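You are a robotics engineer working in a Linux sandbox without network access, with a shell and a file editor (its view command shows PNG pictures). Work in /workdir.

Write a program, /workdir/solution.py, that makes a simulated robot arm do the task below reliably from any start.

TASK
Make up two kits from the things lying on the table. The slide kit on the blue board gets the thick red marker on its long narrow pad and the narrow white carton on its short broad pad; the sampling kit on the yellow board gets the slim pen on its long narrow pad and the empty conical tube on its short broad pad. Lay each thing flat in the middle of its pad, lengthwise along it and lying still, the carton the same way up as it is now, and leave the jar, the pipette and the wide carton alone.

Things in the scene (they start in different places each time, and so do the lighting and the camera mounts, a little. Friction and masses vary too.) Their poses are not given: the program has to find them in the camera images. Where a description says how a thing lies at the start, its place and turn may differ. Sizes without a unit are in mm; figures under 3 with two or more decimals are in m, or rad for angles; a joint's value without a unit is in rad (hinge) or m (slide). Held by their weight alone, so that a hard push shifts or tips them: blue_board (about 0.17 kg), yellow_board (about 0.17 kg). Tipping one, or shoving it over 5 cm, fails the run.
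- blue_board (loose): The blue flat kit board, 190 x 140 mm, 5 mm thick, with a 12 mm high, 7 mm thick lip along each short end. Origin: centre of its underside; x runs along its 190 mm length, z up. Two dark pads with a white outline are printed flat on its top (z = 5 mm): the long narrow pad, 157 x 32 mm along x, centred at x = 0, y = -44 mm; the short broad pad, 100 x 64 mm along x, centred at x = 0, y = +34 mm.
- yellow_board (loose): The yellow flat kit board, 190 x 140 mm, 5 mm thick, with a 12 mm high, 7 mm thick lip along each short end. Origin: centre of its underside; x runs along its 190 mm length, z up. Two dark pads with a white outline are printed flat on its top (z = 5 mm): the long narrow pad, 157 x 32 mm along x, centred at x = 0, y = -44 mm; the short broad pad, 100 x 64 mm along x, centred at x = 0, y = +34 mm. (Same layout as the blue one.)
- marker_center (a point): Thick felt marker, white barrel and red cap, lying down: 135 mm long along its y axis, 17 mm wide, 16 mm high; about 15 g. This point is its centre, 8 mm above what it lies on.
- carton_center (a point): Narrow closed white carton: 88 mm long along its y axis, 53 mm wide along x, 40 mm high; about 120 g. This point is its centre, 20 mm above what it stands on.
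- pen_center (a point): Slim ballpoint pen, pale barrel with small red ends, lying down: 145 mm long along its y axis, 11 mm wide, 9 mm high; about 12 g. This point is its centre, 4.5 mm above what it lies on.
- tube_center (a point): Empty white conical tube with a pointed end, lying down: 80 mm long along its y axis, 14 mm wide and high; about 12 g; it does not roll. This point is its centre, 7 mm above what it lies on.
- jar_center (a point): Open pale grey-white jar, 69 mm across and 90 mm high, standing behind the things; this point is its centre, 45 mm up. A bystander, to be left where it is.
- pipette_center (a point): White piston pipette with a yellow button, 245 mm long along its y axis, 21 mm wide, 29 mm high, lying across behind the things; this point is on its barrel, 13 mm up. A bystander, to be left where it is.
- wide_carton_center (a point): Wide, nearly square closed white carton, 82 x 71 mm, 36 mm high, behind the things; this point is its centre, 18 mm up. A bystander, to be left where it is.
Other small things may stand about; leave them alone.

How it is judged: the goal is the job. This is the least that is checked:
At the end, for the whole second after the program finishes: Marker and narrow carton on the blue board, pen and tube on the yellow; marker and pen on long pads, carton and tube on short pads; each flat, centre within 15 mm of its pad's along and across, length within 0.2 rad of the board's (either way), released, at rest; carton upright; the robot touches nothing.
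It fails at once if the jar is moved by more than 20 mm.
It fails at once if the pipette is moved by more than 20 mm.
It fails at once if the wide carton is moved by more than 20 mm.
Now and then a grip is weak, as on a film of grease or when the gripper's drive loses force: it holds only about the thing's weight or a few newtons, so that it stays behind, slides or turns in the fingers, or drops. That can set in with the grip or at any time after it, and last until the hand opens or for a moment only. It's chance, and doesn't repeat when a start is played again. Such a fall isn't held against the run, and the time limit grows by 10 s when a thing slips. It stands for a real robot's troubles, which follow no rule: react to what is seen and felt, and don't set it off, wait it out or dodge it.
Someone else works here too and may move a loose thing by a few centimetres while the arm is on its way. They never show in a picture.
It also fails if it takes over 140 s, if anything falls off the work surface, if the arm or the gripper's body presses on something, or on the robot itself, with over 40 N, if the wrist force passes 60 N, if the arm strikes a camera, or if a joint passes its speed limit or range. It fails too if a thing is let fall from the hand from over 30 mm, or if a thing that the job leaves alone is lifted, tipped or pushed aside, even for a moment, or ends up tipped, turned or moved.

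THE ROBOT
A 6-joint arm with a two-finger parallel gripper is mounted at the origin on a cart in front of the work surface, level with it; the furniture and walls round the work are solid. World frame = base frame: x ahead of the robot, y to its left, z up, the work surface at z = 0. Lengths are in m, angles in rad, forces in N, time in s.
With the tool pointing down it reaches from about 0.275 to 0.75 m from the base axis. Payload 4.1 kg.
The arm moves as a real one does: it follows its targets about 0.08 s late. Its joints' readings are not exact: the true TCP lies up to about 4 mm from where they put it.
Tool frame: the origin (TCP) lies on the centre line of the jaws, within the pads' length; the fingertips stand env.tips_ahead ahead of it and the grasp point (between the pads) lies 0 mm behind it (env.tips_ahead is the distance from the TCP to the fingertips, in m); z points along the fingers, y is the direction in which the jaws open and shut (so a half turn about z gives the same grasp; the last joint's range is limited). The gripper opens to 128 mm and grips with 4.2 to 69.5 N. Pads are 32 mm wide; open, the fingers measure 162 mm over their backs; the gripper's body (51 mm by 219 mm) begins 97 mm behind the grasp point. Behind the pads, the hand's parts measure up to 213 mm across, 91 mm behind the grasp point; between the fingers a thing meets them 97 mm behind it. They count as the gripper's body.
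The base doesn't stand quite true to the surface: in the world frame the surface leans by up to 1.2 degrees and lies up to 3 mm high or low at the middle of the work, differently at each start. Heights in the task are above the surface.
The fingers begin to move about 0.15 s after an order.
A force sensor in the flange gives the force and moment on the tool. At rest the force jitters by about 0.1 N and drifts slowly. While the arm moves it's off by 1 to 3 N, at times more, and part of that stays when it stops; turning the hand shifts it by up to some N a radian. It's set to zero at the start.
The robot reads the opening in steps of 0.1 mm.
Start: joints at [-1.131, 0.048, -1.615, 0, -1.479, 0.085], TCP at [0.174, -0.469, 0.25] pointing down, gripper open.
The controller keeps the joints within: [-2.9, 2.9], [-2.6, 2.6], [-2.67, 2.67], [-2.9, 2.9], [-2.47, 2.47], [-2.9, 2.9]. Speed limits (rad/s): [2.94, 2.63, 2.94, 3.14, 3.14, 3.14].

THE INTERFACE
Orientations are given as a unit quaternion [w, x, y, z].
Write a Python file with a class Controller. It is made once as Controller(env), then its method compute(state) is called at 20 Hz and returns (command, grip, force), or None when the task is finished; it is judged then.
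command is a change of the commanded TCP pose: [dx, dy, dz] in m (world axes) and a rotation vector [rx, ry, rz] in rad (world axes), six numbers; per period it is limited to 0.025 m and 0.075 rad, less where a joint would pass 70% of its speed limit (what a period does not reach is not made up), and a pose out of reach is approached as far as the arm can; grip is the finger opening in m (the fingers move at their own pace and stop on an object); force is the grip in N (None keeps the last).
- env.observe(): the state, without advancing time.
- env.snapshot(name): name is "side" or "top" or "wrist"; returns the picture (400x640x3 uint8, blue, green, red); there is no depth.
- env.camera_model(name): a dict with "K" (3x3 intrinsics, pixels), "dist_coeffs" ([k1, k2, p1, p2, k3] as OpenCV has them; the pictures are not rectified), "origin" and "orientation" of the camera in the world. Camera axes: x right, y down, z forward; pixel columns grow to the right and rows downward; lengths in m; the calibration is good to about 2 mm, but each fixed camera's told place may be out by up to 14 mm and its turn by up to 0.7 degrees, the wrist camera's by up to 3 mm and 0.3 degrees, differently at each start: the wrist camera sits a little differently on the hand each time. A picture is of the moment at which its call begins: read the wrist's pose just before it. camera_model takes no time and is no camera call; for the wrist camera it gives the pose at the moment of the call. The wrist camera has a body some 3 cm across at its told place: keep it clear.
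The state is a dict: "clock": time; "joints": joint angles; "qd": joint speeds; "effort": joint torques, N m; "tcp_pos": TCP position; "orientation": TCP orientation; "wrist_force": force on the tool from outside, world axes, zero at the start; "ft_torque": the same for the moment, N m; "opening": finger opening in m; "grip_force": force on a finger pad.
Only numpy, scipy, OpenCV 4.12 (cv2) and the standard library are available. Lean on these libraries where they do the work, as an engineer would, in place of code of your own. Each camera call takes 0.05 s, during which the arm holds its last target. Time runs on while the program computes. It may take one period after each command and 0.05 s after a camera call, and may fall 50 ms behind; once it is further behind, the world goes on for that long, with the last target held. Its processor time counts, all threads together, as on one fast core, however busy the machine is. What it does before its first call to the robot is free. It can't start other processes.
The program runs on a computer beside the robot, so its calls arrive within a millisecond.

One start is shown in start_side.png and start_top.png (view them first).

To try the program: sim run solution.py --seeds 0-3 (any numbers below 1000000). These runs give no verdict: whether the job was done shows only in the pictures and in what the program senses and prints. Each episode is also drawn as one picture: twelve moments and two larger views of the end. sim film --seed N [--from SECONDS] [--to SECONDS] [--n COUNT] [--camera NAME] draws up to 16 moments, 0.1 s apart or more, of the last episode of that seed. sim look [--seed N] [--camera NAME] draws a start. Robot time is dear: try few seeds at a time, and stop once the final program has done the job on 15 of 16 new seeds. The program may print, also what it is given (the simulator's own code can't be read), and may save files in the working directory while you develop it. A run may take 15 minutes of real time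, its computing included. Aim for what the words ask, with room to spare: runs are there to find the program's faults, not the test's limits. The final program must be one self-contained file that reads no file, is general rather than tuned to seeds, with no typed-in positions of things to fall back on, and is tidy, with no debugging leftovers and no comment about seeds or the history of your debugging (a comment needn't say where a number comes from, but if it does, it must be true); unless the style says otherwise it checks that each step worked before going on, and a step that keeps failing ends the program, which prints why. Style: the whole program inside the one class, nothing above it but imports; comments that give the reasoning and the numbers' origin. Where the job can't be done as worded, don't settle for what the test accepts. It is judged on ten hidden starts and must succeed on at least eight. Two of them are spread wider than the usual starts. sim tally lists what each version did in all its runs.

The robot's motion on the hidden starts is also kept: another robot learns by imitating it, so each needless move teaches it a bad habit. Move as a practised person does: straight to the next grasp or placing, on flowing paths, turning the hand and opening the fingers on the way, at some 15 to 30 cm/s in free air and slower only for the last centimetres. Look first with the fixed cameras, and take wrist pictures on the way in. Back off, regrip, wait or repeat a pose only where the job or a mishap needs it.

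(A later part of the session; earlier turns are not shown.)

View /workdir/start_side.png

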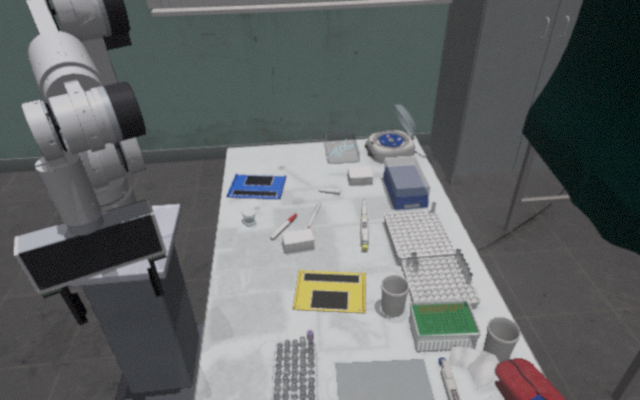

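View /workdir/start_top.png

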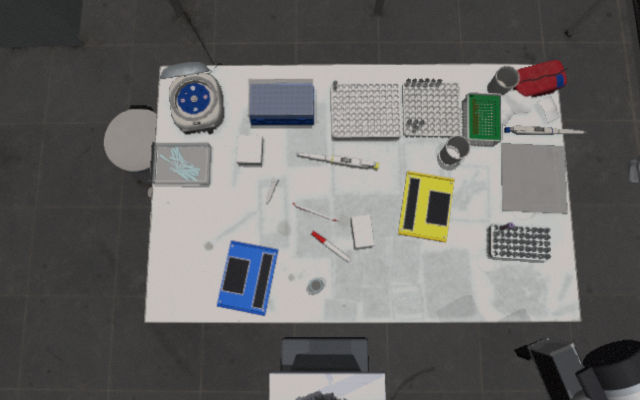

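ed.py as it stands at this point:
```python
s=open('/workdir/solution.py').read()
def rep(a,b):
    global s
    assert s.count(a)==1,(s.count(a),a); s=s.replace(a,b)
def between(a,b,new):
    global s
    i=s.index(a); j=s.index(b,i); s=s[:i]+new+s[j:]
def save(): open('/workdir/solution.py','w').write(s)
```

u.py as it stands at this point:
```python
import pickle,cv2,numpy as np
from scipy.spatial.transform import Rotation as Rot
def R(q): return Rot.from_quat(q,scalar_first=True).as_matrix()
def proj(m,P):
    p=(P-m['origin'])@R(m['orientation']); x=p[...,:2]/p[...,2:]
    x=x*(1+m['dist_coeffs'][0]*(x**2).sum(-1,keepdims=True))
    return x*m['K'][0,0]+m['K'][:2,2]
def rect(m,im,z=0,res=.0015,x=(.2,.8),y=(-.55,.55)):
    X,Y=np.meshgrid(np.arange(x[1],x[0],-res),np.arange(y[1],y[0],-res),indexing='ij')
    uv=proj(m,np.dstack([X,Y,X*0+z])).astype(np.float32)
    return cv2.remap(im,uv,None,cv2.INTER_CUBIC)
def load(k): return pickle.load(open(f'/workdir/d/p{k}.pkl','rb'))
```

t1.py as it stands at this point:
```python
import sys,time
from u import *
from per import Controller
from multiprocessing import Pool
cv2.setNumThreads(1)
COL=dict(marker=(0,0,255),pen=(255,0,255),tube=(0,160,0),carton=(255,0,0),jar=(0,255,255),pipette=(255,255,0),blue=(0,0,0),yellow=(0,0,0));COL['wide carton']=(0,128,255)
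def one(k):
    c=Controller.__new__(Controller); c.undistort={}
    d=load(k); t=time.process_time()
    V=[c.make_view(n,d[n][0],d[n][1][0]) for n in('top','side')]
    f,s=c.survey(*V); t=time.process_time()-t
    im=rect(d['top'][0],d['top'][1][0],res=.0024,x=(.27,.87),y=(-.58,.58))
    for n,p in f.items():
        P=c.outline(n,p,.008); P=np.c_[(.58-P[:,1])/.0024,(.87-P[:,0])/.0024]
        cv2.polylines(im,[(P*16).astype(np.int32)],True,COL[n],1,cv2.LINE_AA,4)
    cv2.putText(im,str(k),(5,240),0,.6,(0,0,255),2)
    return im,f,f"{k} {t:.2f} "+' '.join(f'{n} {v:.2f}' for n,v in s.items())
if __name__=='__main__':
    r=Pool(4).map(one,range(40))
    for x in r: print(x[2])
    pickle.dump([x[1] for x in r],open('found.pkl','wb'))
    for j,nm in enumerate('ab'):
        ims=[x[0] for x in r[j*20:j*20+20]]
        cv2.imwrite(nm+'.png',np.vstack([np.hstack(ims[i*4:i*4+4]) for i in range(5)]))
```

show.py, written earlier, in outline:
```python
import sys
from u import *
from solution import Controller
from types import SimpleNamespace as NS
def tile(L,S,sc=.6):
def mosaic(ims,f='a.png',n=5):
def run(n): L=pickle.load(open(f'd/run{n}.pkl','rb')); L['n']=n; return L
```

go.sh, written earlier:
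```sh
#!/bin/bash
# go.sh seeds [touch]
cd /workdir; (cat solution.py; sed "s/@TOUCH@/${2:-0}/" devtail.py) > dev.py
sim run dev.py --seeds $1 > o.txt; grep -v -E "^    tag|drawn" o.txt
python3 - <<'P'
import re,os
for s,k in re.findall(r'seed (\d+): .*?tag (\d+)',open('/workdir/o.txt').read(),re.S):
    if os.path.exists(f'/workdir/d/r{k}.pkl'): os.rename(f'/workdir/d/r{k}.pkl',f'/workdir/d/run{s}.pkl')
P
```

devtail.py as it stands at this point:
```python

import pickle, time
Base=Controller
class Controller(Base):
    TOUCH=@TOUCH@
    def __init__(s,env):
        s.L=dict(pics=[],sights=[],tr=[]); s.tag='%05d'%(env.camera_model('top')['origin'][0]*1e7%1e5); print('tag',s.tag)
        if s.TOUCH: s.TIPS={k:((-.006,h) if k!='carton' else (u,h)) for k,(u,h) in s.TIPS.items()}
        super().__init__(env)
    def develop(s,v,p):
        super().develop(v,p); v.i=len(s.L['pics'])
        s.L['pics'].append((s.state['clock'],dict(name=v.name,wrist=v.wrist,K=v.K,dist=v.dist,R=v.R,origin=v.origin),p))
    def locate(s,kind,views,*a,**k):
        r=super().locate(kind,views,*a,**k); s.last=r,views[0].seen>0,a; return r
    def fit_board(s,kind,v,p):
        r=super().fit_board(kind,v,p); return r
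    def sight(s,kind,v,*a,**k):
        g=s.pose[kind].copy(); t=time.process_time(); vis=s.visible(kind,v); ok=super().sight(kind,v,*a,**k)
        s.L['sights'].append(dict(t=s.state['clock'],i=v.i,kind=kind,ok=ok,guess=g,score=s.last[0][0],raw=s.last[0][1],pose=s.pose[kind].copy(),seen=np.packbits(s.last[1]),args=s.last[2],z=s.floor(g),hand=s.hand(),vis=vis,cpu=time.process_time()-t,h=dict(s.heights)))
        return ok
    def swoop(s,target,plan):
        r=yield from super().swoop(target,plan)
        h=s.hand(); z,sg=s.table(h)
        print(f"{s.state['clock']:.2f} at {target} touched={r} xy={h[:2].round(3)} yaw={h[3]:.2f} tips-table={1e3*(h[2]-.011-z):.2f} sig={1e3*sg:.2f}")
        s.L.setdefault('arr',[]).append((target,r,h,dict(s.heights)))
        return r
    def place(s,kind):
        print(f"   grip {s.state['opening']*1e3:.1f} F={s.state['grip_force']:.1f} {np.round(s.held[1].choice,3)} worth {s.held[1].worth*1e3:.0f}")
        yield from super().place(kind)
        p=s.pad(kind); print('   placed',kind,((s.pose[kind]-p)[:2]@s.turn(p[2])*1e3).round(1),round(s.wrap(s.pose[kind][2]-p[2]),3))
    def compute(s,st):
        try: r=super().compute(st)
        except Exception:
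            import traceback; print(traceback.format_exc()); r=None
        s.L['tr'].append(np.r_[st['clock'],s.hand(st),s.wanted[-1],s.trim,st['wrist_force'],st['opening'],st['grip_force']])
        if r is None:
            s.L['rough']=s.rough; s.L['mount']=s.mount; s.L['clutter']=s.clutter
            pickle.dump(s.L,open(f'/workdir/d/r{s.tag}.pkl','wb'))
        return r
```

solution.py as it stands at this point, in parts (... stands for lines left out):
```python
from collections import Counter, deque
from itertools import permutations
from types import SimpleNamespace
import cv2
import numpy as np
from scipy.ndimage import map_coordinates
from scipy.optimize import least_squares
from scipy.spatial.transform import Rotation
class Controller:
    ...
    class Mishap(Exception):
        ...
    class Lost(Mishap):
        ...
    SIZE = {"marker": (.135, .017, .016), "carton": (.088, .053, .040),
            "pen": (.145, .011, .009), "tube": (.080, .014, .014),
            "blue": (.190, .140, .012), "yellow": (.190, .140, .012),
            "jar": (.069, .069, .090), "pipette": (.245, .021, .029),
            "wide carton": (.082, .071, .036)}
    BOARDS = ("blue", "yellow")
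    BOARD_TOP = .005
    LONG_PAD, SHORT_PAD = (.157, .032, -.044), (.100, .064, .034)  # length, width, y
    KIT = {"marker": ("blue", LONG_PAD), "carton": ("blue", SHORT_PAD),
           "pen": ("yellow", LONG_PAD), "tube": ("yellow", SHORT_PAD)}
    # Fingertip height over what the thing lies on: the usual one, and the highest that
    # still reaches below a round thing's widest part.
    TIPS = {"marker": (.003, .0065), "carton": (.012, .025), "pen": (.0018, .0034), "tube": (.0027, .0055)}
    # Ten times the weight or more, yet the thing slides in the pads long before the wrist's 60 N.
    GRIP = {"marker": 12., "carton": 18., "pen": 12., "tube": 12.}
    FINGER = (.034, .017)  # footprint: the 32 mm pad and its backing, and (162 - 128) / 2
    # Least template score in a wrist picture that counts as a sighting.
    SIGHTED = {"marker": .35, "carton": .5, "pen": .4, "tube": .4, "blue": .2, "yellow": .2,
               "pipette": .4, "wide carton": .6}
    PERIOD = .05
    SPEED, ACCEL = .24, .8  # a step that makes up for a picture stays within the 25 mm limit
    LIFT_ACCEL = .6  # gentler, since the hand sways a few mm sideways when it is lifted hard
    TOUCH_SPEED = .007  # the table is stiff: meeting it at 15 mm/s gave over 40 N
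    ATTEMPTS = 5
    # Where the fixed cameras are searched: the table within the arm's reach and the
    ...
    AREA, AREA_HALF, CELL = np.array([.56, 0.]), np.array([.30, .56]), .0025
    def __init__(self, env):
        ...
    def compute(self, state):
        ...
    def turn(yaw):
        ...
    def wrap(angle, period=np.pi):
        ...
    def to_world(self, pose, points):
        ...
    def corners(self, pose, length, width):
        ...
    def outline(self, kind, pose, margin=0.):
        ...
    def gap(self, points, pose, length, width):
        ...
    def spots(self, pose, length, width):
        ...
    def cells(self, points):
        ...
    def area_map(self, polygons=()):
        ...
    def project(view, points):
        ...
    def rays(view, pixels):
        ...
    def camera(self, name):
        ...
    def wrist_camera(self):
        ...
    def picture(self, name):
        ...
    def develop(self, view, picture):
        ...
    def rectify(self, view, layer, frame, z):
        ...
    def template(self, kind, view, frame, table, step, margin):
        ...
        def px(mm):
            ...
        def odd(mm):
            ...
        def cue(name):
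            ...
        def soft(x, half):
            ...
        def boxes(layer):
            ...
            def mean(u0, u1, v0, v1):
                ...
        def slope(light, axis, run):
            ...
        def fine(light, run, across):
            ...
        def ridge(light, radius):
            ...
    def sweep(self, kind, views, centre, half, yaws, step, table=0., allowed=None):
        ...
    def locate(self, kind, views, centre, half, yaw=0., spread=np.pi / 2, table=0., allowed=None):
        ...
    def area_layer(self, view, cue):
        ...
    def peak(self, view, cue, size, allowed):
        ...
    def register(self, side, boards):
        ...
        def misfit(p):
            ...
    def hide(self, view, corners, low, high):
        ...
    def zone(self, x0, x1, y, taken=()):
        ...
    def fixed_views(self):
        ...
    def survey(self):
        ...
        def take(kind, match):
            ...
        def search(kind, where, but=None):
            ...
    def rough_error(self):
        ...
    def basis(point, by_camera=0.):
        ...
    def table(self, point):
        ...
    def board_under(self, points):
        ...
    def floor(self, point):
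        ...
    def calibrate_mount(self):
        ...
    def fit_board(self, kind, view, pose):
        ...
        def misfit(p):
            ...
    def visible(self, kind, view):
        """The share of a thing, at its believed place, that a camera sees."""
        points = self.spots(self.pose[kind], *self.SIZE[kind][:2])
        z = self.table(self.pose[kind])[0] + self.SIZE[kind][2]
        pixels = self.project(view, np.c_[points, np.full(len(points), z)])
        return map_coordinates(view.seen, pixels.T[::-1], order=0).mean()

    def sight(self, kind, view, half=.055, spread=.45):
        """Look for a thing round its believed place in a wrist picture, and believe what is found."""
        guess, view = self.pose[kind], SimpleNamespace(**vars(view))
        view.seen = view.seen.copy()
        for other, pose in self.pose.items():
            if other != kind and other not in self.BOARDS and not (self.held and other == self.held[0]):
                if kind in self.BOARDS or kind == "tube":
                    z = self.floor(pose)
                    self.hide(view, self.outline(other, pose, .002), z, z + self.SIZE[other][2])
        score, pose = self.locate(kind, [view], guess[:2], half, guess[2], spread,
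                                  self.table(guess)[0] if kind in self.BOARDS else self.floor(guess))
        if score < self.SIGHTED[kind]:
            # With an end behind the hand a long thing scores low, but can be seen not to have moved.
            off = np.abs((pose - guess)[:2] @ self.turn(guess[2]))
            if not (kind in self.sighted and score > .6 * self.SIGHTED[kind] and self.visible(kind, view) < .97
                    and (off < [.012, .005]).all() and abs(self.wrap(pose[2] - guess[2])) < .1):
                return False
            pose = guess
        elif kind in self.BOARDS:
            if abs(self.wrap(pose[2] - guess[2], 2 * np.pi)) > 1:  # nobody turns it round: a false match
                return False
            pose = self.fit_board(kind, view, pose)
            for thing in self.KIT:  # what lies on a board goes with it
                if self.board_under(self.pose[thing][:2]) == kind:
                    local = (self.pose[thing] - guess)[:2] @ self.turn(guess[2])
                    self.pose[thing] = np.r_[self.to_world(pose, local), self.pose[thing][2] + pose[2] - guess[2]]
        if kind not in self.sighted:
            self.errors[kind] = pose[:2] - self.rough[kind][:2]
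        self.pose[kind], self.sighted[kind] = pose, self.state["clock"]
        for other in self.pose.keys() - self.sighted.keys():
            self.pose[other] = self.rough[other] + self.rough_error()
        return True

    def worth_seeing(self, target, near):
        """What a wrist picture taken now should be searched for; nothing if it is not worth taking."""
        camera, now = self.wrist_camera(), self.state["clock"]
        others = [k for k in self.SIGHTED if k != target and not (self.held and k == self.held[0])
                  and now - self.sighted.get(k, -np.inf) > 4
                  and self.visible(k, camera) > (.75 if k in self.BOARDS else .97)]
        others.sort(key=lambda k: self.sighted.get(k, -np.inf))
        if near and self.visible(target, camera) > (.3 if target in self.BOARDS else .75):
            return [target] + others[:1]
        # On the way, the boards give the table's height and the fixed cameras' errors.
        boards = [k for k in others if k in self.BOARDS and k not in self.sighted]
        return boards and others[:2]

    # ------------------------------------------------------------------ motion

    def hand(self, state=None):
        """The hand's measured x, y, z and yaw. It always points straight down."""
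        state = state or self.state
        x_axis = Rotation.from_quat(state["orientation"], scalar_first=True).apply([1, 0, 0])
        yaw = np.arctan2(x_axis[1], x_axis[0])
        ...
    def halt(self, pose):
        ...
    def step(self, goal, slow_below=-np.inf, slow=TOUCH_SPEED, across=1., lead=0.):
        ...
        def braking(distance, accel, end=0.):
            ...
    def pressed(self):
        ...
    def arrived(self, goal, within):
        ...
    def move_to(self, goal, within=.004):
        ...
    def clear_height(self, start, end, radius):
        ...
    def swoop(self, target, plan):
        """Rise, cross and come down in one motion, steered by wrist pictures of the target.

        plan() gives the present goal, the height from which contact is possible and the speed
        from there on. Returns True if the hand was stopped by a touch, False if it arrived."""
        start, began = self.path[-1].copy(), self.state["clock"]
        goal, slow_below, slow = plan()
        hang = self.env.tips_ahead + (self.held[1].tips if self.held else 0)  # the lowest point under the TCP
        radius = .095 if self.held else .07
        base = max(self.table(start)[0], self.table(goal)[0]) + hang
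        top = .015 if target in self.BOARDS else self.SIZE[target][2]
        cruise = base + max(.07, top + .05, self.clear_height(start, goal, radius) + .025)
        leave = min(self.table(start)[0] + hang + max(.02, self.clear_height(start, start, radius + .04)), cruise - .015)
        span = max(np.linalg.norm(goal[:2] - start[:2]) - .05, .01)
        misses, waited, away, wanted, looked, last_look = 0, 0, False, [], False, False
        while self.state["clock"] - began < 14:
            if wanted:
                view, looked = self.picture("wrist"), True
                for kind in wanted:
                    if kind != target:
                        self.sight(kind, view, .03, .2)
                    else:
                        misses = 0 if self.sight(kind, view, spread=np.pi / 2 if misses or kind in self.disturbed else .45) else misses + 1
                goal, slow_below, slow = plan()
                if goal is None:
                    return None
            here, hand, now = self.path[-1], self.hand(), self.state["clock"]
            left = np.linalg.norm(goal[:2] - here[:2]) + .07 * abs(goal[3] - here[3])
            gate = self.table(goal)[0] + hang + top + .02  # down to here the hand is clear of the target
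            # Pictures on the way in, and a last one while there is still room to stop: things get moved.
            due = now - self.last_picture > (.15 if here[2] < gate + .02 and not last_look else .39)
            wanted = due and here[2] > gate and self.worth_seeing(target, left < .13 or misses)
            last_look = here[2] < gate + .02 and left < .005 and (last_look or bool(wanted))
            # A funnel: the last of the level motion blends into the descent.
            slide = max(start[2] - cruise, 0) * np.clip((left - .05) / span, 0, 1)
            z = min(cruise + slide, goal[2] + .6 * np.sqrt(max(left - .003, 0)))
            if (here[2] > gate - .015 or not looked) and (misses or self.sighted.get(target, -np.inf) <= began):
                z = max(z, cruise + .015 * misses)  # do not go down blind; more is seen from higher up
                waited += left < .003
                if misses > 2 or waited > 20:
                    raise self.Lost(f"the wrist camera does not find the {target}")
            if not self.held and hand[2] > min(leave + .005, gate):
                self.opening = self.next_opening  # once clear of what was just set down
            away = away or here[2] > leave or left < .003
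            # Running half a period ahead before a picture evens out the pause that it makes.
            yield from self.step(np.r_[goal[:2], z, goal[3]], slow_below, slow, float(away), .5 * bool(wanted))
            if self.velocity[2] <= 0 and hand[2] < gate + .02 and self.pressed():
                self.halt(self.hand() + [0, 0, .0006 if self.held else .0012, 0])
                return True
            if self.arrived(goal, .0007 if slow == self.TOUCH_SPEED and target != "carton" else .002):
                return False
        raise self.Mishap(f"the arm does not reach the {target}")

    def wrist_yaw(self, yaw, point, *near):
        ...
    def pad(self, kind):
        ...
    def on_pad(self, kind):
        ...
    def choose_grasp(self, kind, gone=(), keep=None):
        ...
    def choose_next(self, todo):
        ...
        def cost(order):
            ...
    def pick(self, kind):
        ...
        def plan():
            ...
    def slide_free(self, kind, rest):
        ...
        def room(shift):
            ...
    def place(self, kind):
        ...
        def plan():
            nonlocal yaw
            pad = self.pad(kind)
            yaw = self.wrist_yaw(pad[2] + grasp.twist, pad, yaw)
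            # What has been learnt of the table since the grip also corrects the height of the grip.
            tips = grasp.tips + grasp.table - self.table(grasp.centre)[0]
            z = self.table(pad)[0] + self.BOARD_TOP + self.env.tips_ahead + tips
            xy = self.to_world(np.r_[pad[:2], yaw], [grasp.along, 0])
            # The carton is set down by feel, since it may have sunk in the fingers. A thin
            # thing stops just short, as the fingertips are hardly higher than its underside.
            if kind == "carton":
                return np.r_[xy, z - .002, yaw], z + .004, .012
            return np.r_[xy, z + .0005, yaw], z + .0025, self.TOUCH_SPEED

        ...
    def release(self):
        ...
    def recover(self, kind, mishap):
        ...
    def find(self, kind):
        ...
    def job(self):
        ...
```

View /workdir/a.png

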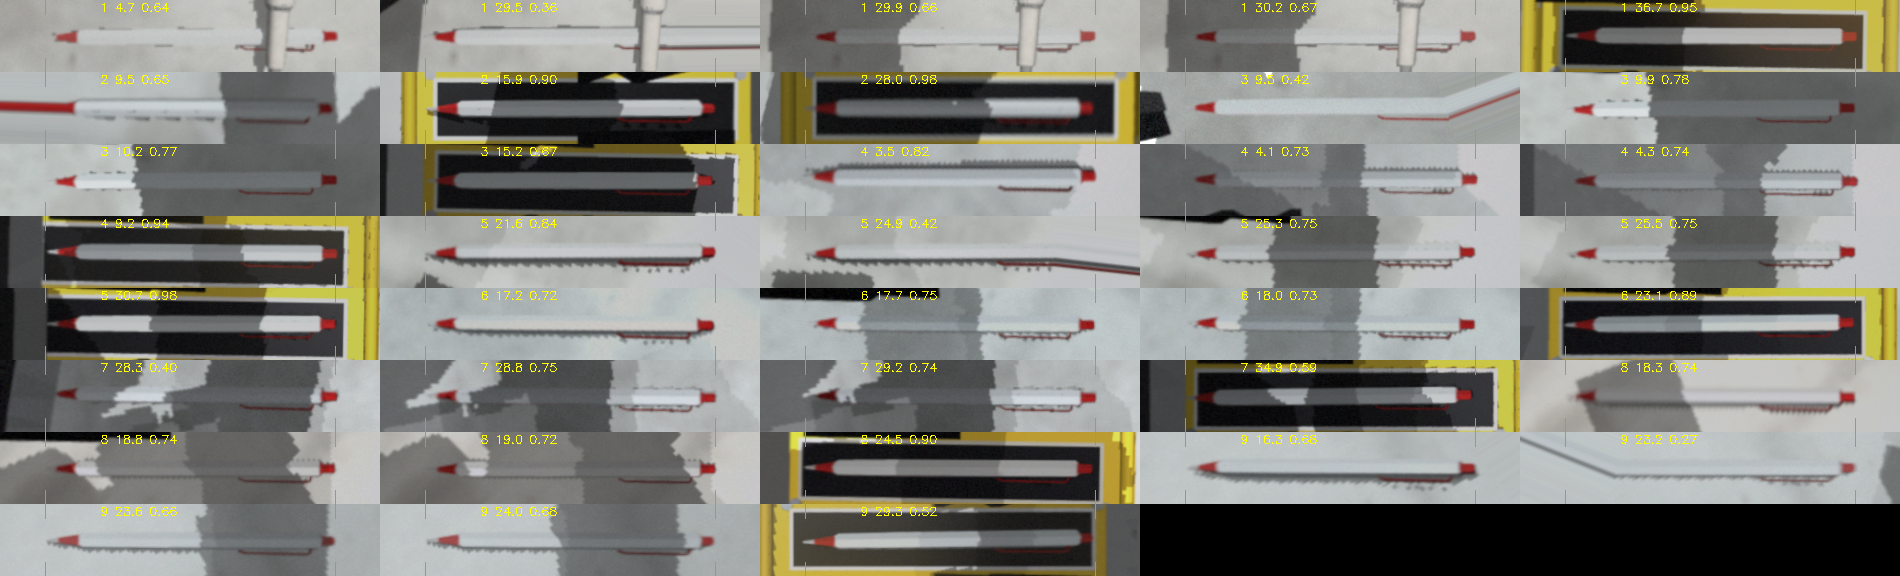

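```bash
cd /workdir; python3 - <<'E'
from ed import *
between('    def worth_seeing(','    # ------------------------------------------------------------------ motion','''    def worth_seeing(self, target, left):
        """What a wrist picture taken now should be searched for; nothing if it is not worth taking.
        `left` is how far the hand still has to go."""
        camera, now = self.wrist_camera(), self.state["clock"]
        others = [k for k in self.SIGHTED if k != target and not (self.held and k == self.held[0])
                  and now - self.sighted.get(k, -np.inf) > 1.5
                  and self.visible(k, camera) > (.75 if k in self.BOARDS else .97)]
        others.sort(key=lambda k: np.linalg.norm(self.pose[k][:2] - self.pose[target][:2]))
        enough = .3 if target in self.BOARDS else .7 if left < .02 else .97
        if left < .13 and self.visible(target, camera) > enough:
            return [target] + others[:2]  # its neighbours decide the grip
        # On the way, the boards give the table's height and the fixed cameras' errors.
        return [k for k in others if k in self.BOARDS and k not in self.sighted]

''')
rep("self.worth_seeing(target, left < .13 or misses)","self.worth_seeing(target, left)")
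rep("self.sight(kind, view, .03, .2)","self.sight(kind, view, .035, .3, doubt=.15)")
rep('''half=.055, spread=.45):
        """Look for a thing round its believed place in a wrist picture, and believe what is found."""''','''half=.055, spread=.45, doubt=0.):
        """Look for a thing round its believed place in a wrist picture, and believe what is found.
        `doubt` raises the score that is asked of it, for a passing glance."""''')
rep("if score < self.SIGHTED[kind]:","if score < self.SIGHTED[kind] + doubt:")
rep('"pen": .4, "tube": .4,','"pen": .45, "tube": .5,')
rep('"pipette": .4, "wide carton": .6','"pipette": .3, "wide carton": .6')
rep('''                return np.r_[xy, z - .002, yaw], z + .004, .012''','''                doubt = .001 + 2 * self.table(grasp.centre)[1]
                return np.r_[xy, z - doubt, yaw], z + doubt, .012''')
save()
s=open('devtail.py').read()
s=s.replace("    def compute(s,st):\n","""    def step(s,goal,*a,**k):
        if s.held and s.held[0] in s.DROP and np.linalg.norm(s.hand()[:2]-s.pad(s.held[0])[:2])<s.DROP[s.held[0]] and s.hand()[2]>.04:
            print('   inject drop',s.held[0],s.hand().round(3)); del s.DROP[s.held[0]]; w=s.held[1].width
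            s.opening=w+.006
            for i in range(4): yield from Base.step(s,goal,*a,**k)
            s.opening=0.
        yield from Base.step(s,goal,*a,**k)
    def compute(s,st):
""").replace("    TOUCH=@TOUCH@\n","    TOUCH=@TOUCH@\n    DROP=@DROP@\n")
open('devtail.py','w').write(s)
s=open('go.sh').read().replace('"s/@TOUCH@/${2:-0}/"','"s/@TOUCH@/${2:-0}/;s/@DROP@/dict(${3})/"'); open('go.sh','w').write(s)
E
cat > t1.py <<'E'
import sys,time
from u import *
from solution import Controller
from multiprocessing import Pool
T=pickle.load(open('tubes.pkl','rb'))
class Env:
    def __init__(s,d): s.d=d; s.tips_ahead=.011
    def observe(s): return s.d['st']
    def camera_model(s,n): return s.d[n][0]
    def snapshot(s,n): return s.d[n][1][0]
def one(k):
    c=Controller(Env(load(k))); c.calibrate_mount(); c.survey()
    ref=dict(T[k][1],tube=T[k][3])
    bad={n:(round(np.linalg.norm(p[:2]-ref[n][:2])*1e3),round(float(c.wrap(p[2]-ref[n][2])),2)) for n,p in c.pose.items() if np.linalg.norm(p[:2]-ref[n][:2])>.01 or (n!='jar' and abs(c.wrap(p[2]-ref[n][2]))>.2)}
    t=time.process_time(); o=c.choose_next(c.KIT); t=time.process_time()-t
    d=load(k); im=rect(d['top'][0],d['top'][1][0],res=.0024,x=(.27,.87),y=(-.58,.58))
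    for P in c.clutter: im[int((.87-P[0])/.0024),int((.58-P[1])/.0024)]=(0,0,255)
    for i,kd in enumerate(o):
        g=c.choose_grasp(kd,o[:i]); P=c.corners(g.centre,.034,g.opening+.034); P=np.c_[(.58-P[:,1])/.0024,(.87-P[:,0])/.0024]
        cv2.polylines(im,[P.astype(np.int32)],True,(0,160,0),1); cv2.putText(im,f'{i}:{g.worth*1e3:.0f}',P[0].astype(int),0,.4,(255,0,0))
    cv2.putText(im,str(k),(5,240),0,.6,(0,0,255),2)
    return im[:,40:440],(k,bad,round(t,2))
r=Pool(4).map(one,range(40)); print([x[1] for x in r if x[1][1]],max(x[1][2] for x in r))
ims=[x[0] for x in r]; cv2.imwrite('a.png',np.vstack([np.hstack(ims[i*5:i*5+5]) for i in range(8)]))
E
OMP_NUM_THREADS=1 OPENBLAS_NUM_THREADS=1 python3 t1.py; ./go.sh 10-11 0 "carton=.1,pen=.03,marker=.2,tube=.08"
```

View /workdir/a.png

```text
[(15, {'tube': (10, 0.43)}, 0.02), (18, {'tube': (10, -0.03)}, 0.02), (23, {'tube': (11, -0.11)}, 0.06)] 0.06
seed 10: stopped at 21.46 s: the force at the wrist passed 60 N (21.46 s, 1.48 s of it while the program computed)
  peaks (forces smoothed over 0.04 s; joint_speed as a share of its limit): {'wrist_N': 82.05, 'joint_speed': 0.28}
  printed:
    5.22 at carton touched=False xy=[ 0.635 -0.053] yaw=-1.81 tips-table=13.97 sig=2.21
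       grip 52.9 F=18.0 [0.    0.    0.006] worth 9
       inject drop carton [ 0.544  0.279  0.099 -0.577]
    8.0 s: the carton slipped out of the fingers
    10.72 at marker touched=True xy=[0.602 0.152] yaw=-0.89 tips-table=2.93 sig=2.70
       grip 15.6 F=12.0 [0.    0.    0.015] worth 20
       inject drop marker [ 0.6    0.151  0.041 -0.894]
    12.0 s: the marker slipped out of the fingers
    14.43 at marker touched=False xy=[0.568 0.13 ] yaw=-0.84 tips-table=2.60 sig=0.43
       grip 16.2 F=12.0 [0.    0.    0.015] worth 20
    16.7 s: the wrist camera does not find the blue
       grip 16.2 F=12.0 [0.    0.    0.015] worth 20
    20.1 s: the wrist camera does not find the blue
       grip 16.2 F=12.0 [0.    0.    0.015] worth 20
    21.43 at blue touched=True xy=[0.515 0.367] yaw=-0.22 tips-table=45.74 sig=0.64
    21.4 s: something is in the way of the carton
seed 11: ran (42.33 s, 1.48 s of it while the program computed)
  peaks (forces smoothed over 0.04 s; joint_speed as a share of its limit): {'wrist_N': 22.41, 'joint_speed': 0.55}
  printed:
    4.33 at carton touched=False xy=[ 0.44  -0.165] yaw=-1.52 tips-table=13.83 sig=1.69
       grip 52.9 F=18.0 [0.    0.    0.015] worth 20
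       inject drop carton [ 0.519  0.145  0.1   -0.57 ]
    7.0 s: the carton slipped out of the fingers
    16.88 at carton touched=False xy=[0.536 0.213] yaw=-0.40 tips-table=17.65 sig=0.90
       grip 52.9 F=18.0 [0.    0.    0.015] worth 20
    19.12 at blue touched=True xy=[0.545 0.24 ] yaw=-0.29 tips-table=17.70 sig=0.93
       placed carton [ 2.4 -0.5] 0.0
    22.18 at marker touched=False xy=[0.62  0.007] yaw=0.25 tips-table=3.63 sig=1.10
       grip 15.5 F=11.9 [0.    0.    0.015] worth 20
       inject drop marker [0.617 0.009 0.045 0.235]
    23.5 s: the marker slipped out of the fingers
    25.77 at marker touched=False xy=[0.604 0.048] yaw=0.22 tips-table=2.39 sig=1.00
       grip 15.5 F=11.9 [0.    0.    0.015] worth 20
    28.48 at blue touched=False xy=[0.523 0.165] yaw=-0.29 tips-table=8.13 sig=0.86
       placed marker [-0.9  2.1] -0.053
    31.68 at tube touched=False xy=[0.481 0.032] yaw=1.03 tips-table=3.26 sig=0.94
       grip 13.4 F=12.0 [0.    0.    0.015] worth 20
       inject drop tube [ 0.425 -0.306  0.089 -0.033]
    34.7 s: the tube slipped out of the fingers
    37.38 at pen touched=False xy=[ 0.571 -0.182] yaw=-1.75 tips-table=1.61 sig=0.99
       grip 9.2 F=12.0 [0.    0.    0.015] worth 20
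       inject drop pen [ 0.452 -0.28   0.085 -0.464]
    40.2 s: the pen slipped out of the fingers
    Both kits are made up.
2 run
```

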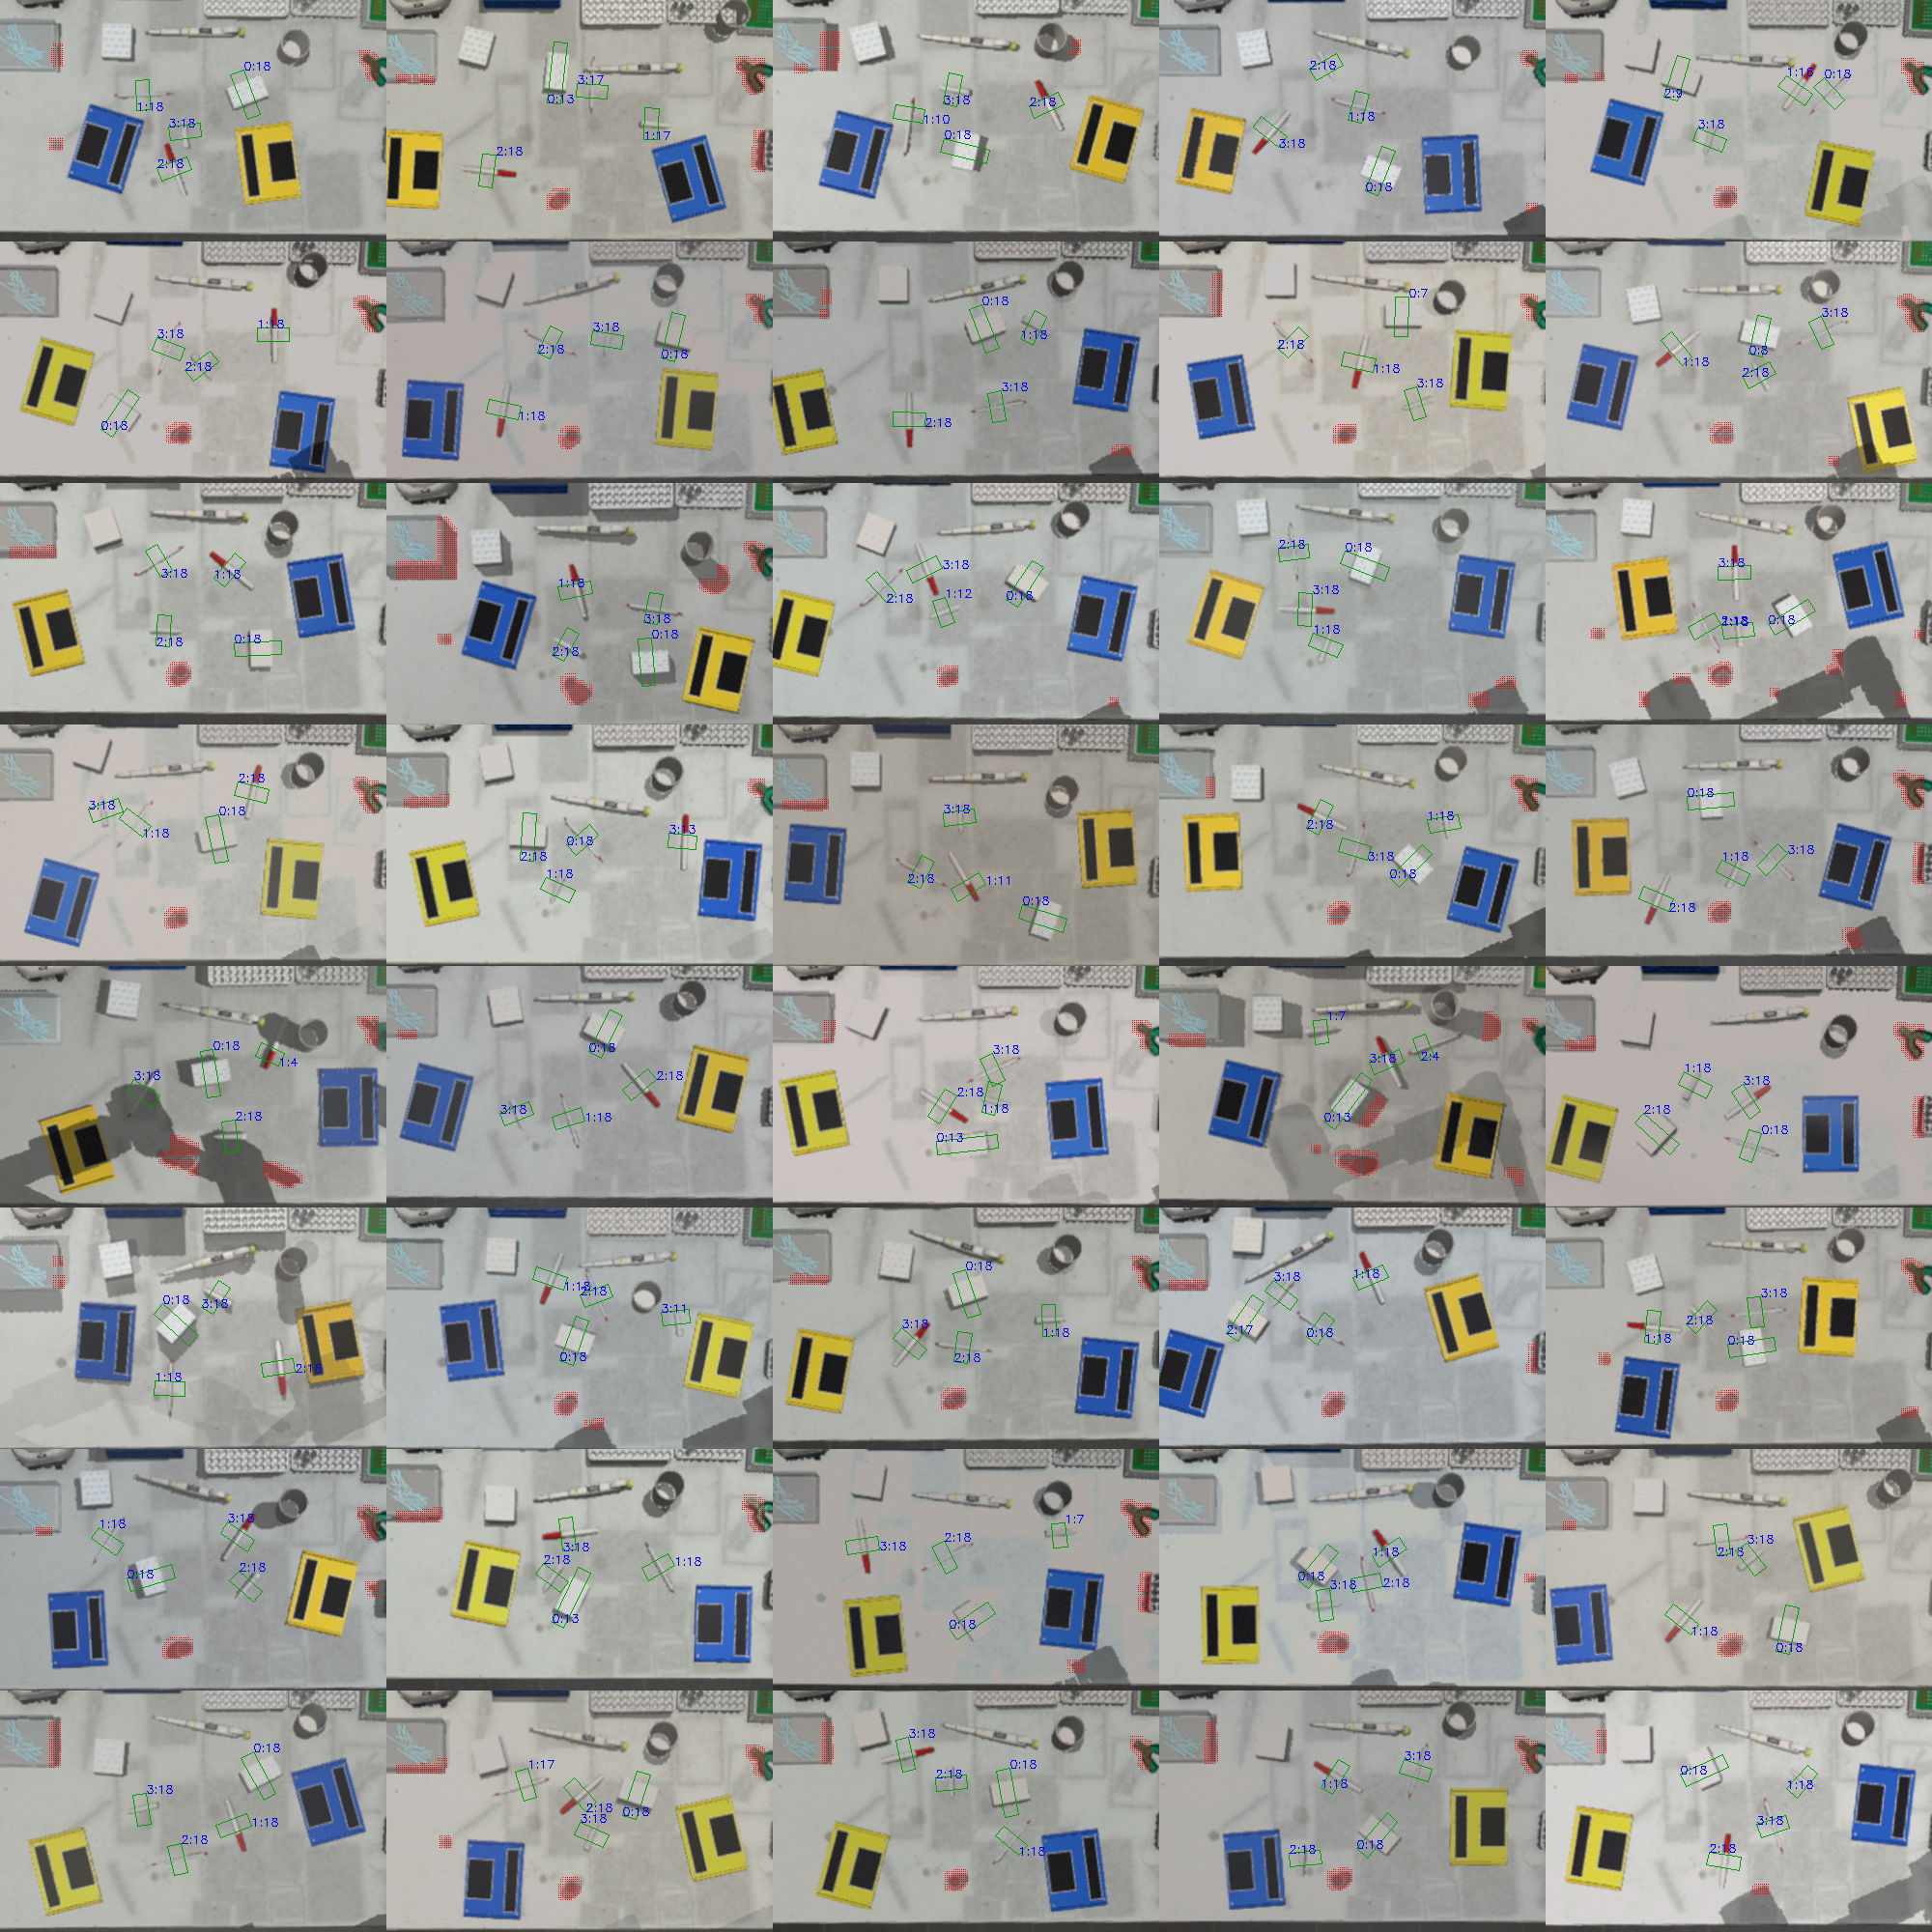

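```bash
cd /workdir; python3 - <<'E'
from show import *
L=run(11); A=[tile(L,S) for S in L['sights'] if 6.5<S['t']<17 and S['kind']=='carton'][:20]; plot(L,6,18)
mosaic(A)
E
sim film --seed 10 --from 7.5 --to 21 --n 12 --camera wrist
```

View /workdir/a.png

View /workdir/b.png

```text
picture: /workdir/pics/part_0_10.png
```

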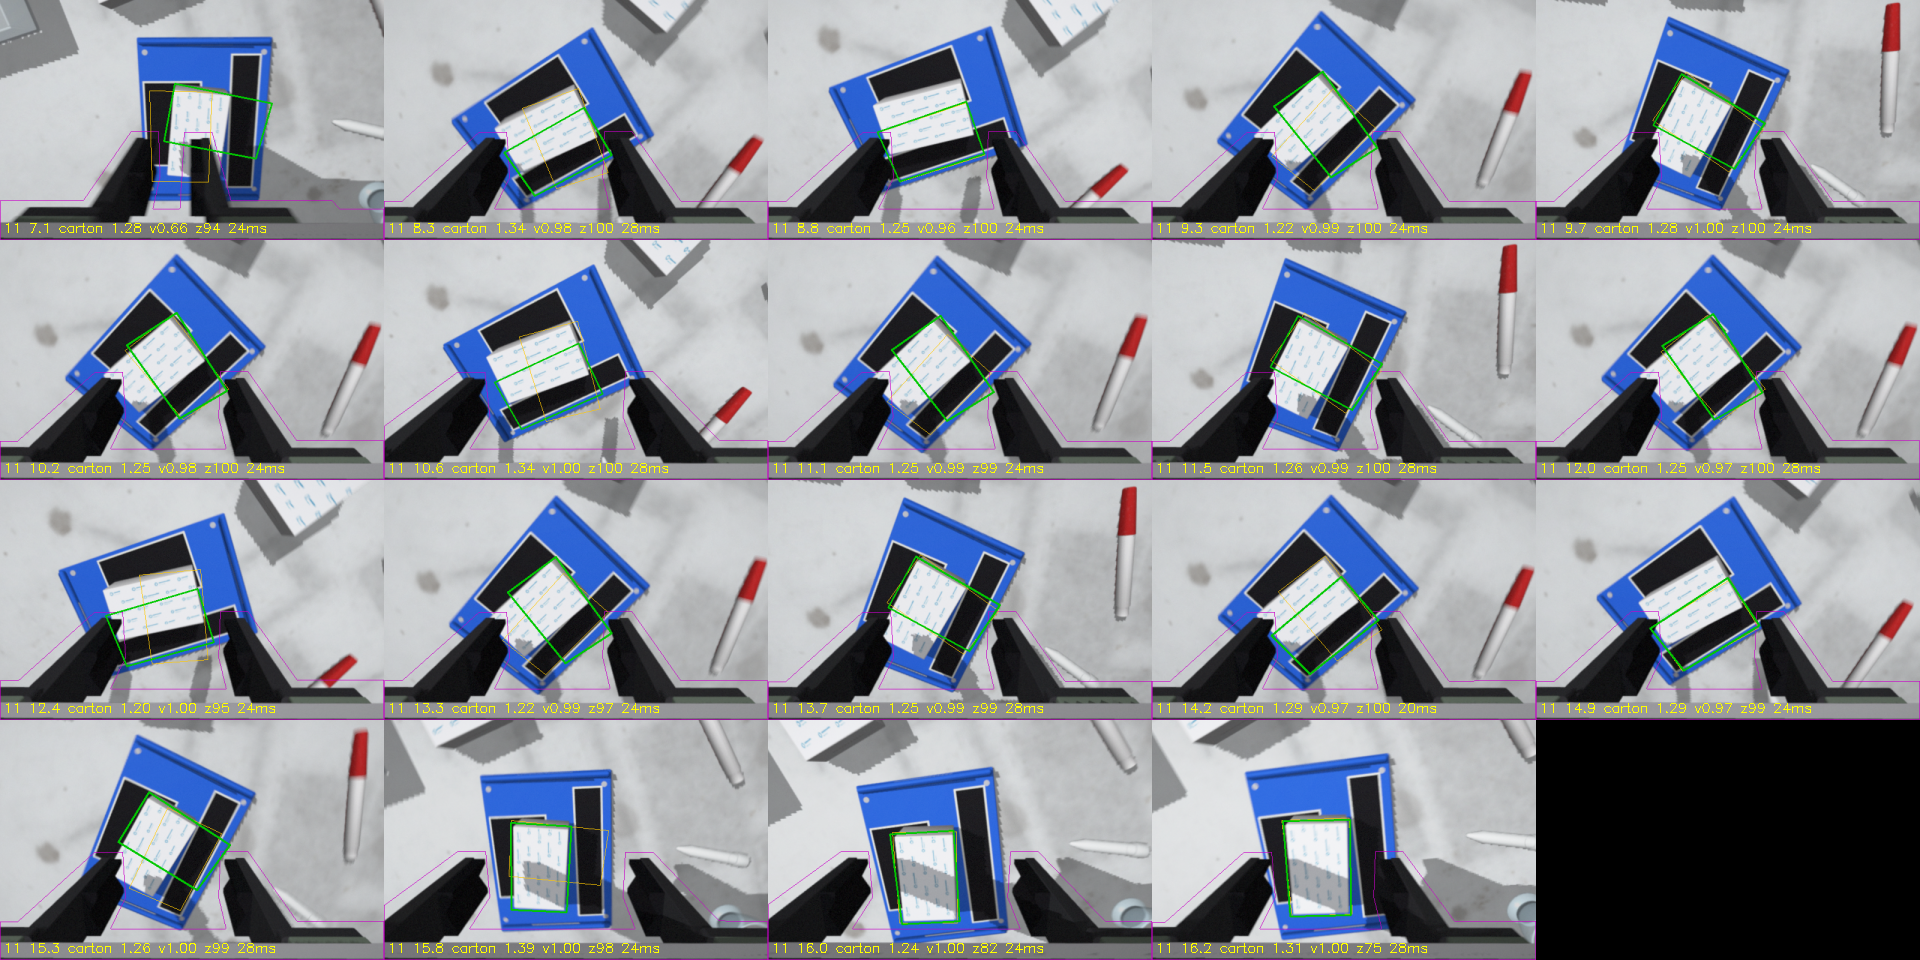

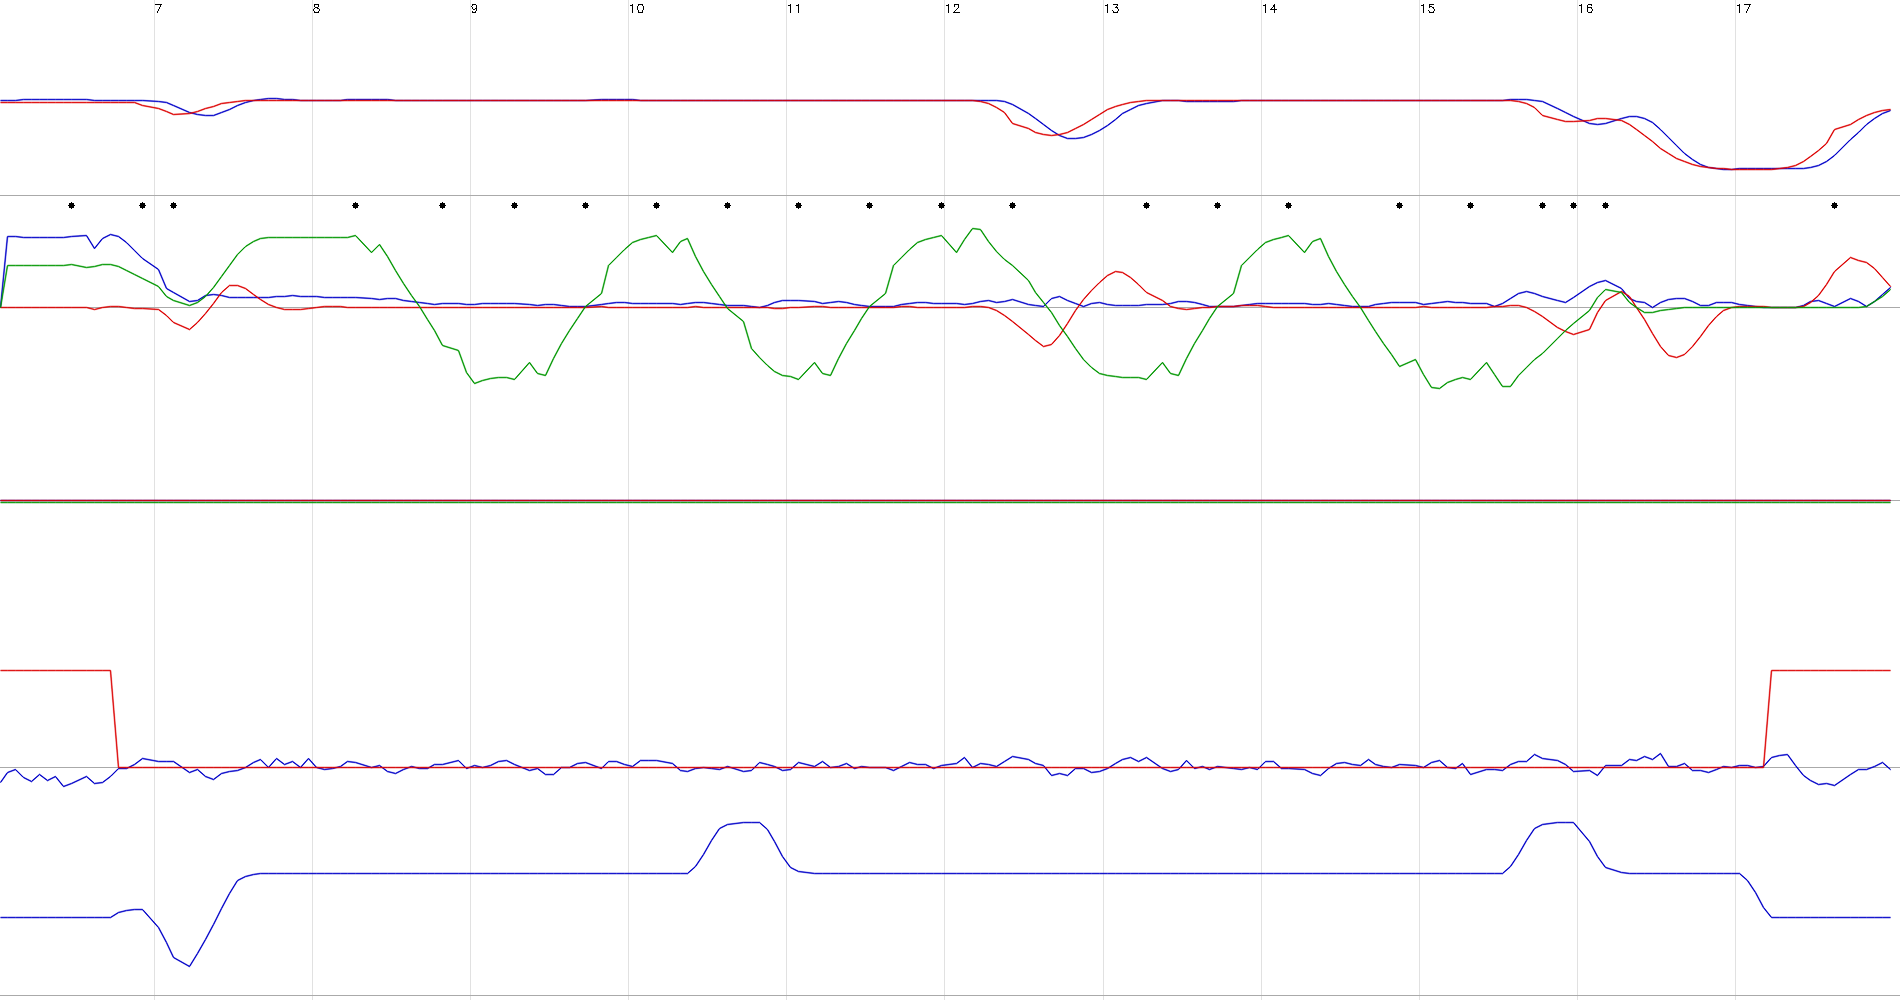

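View /workdir/pics/part_0_10.png

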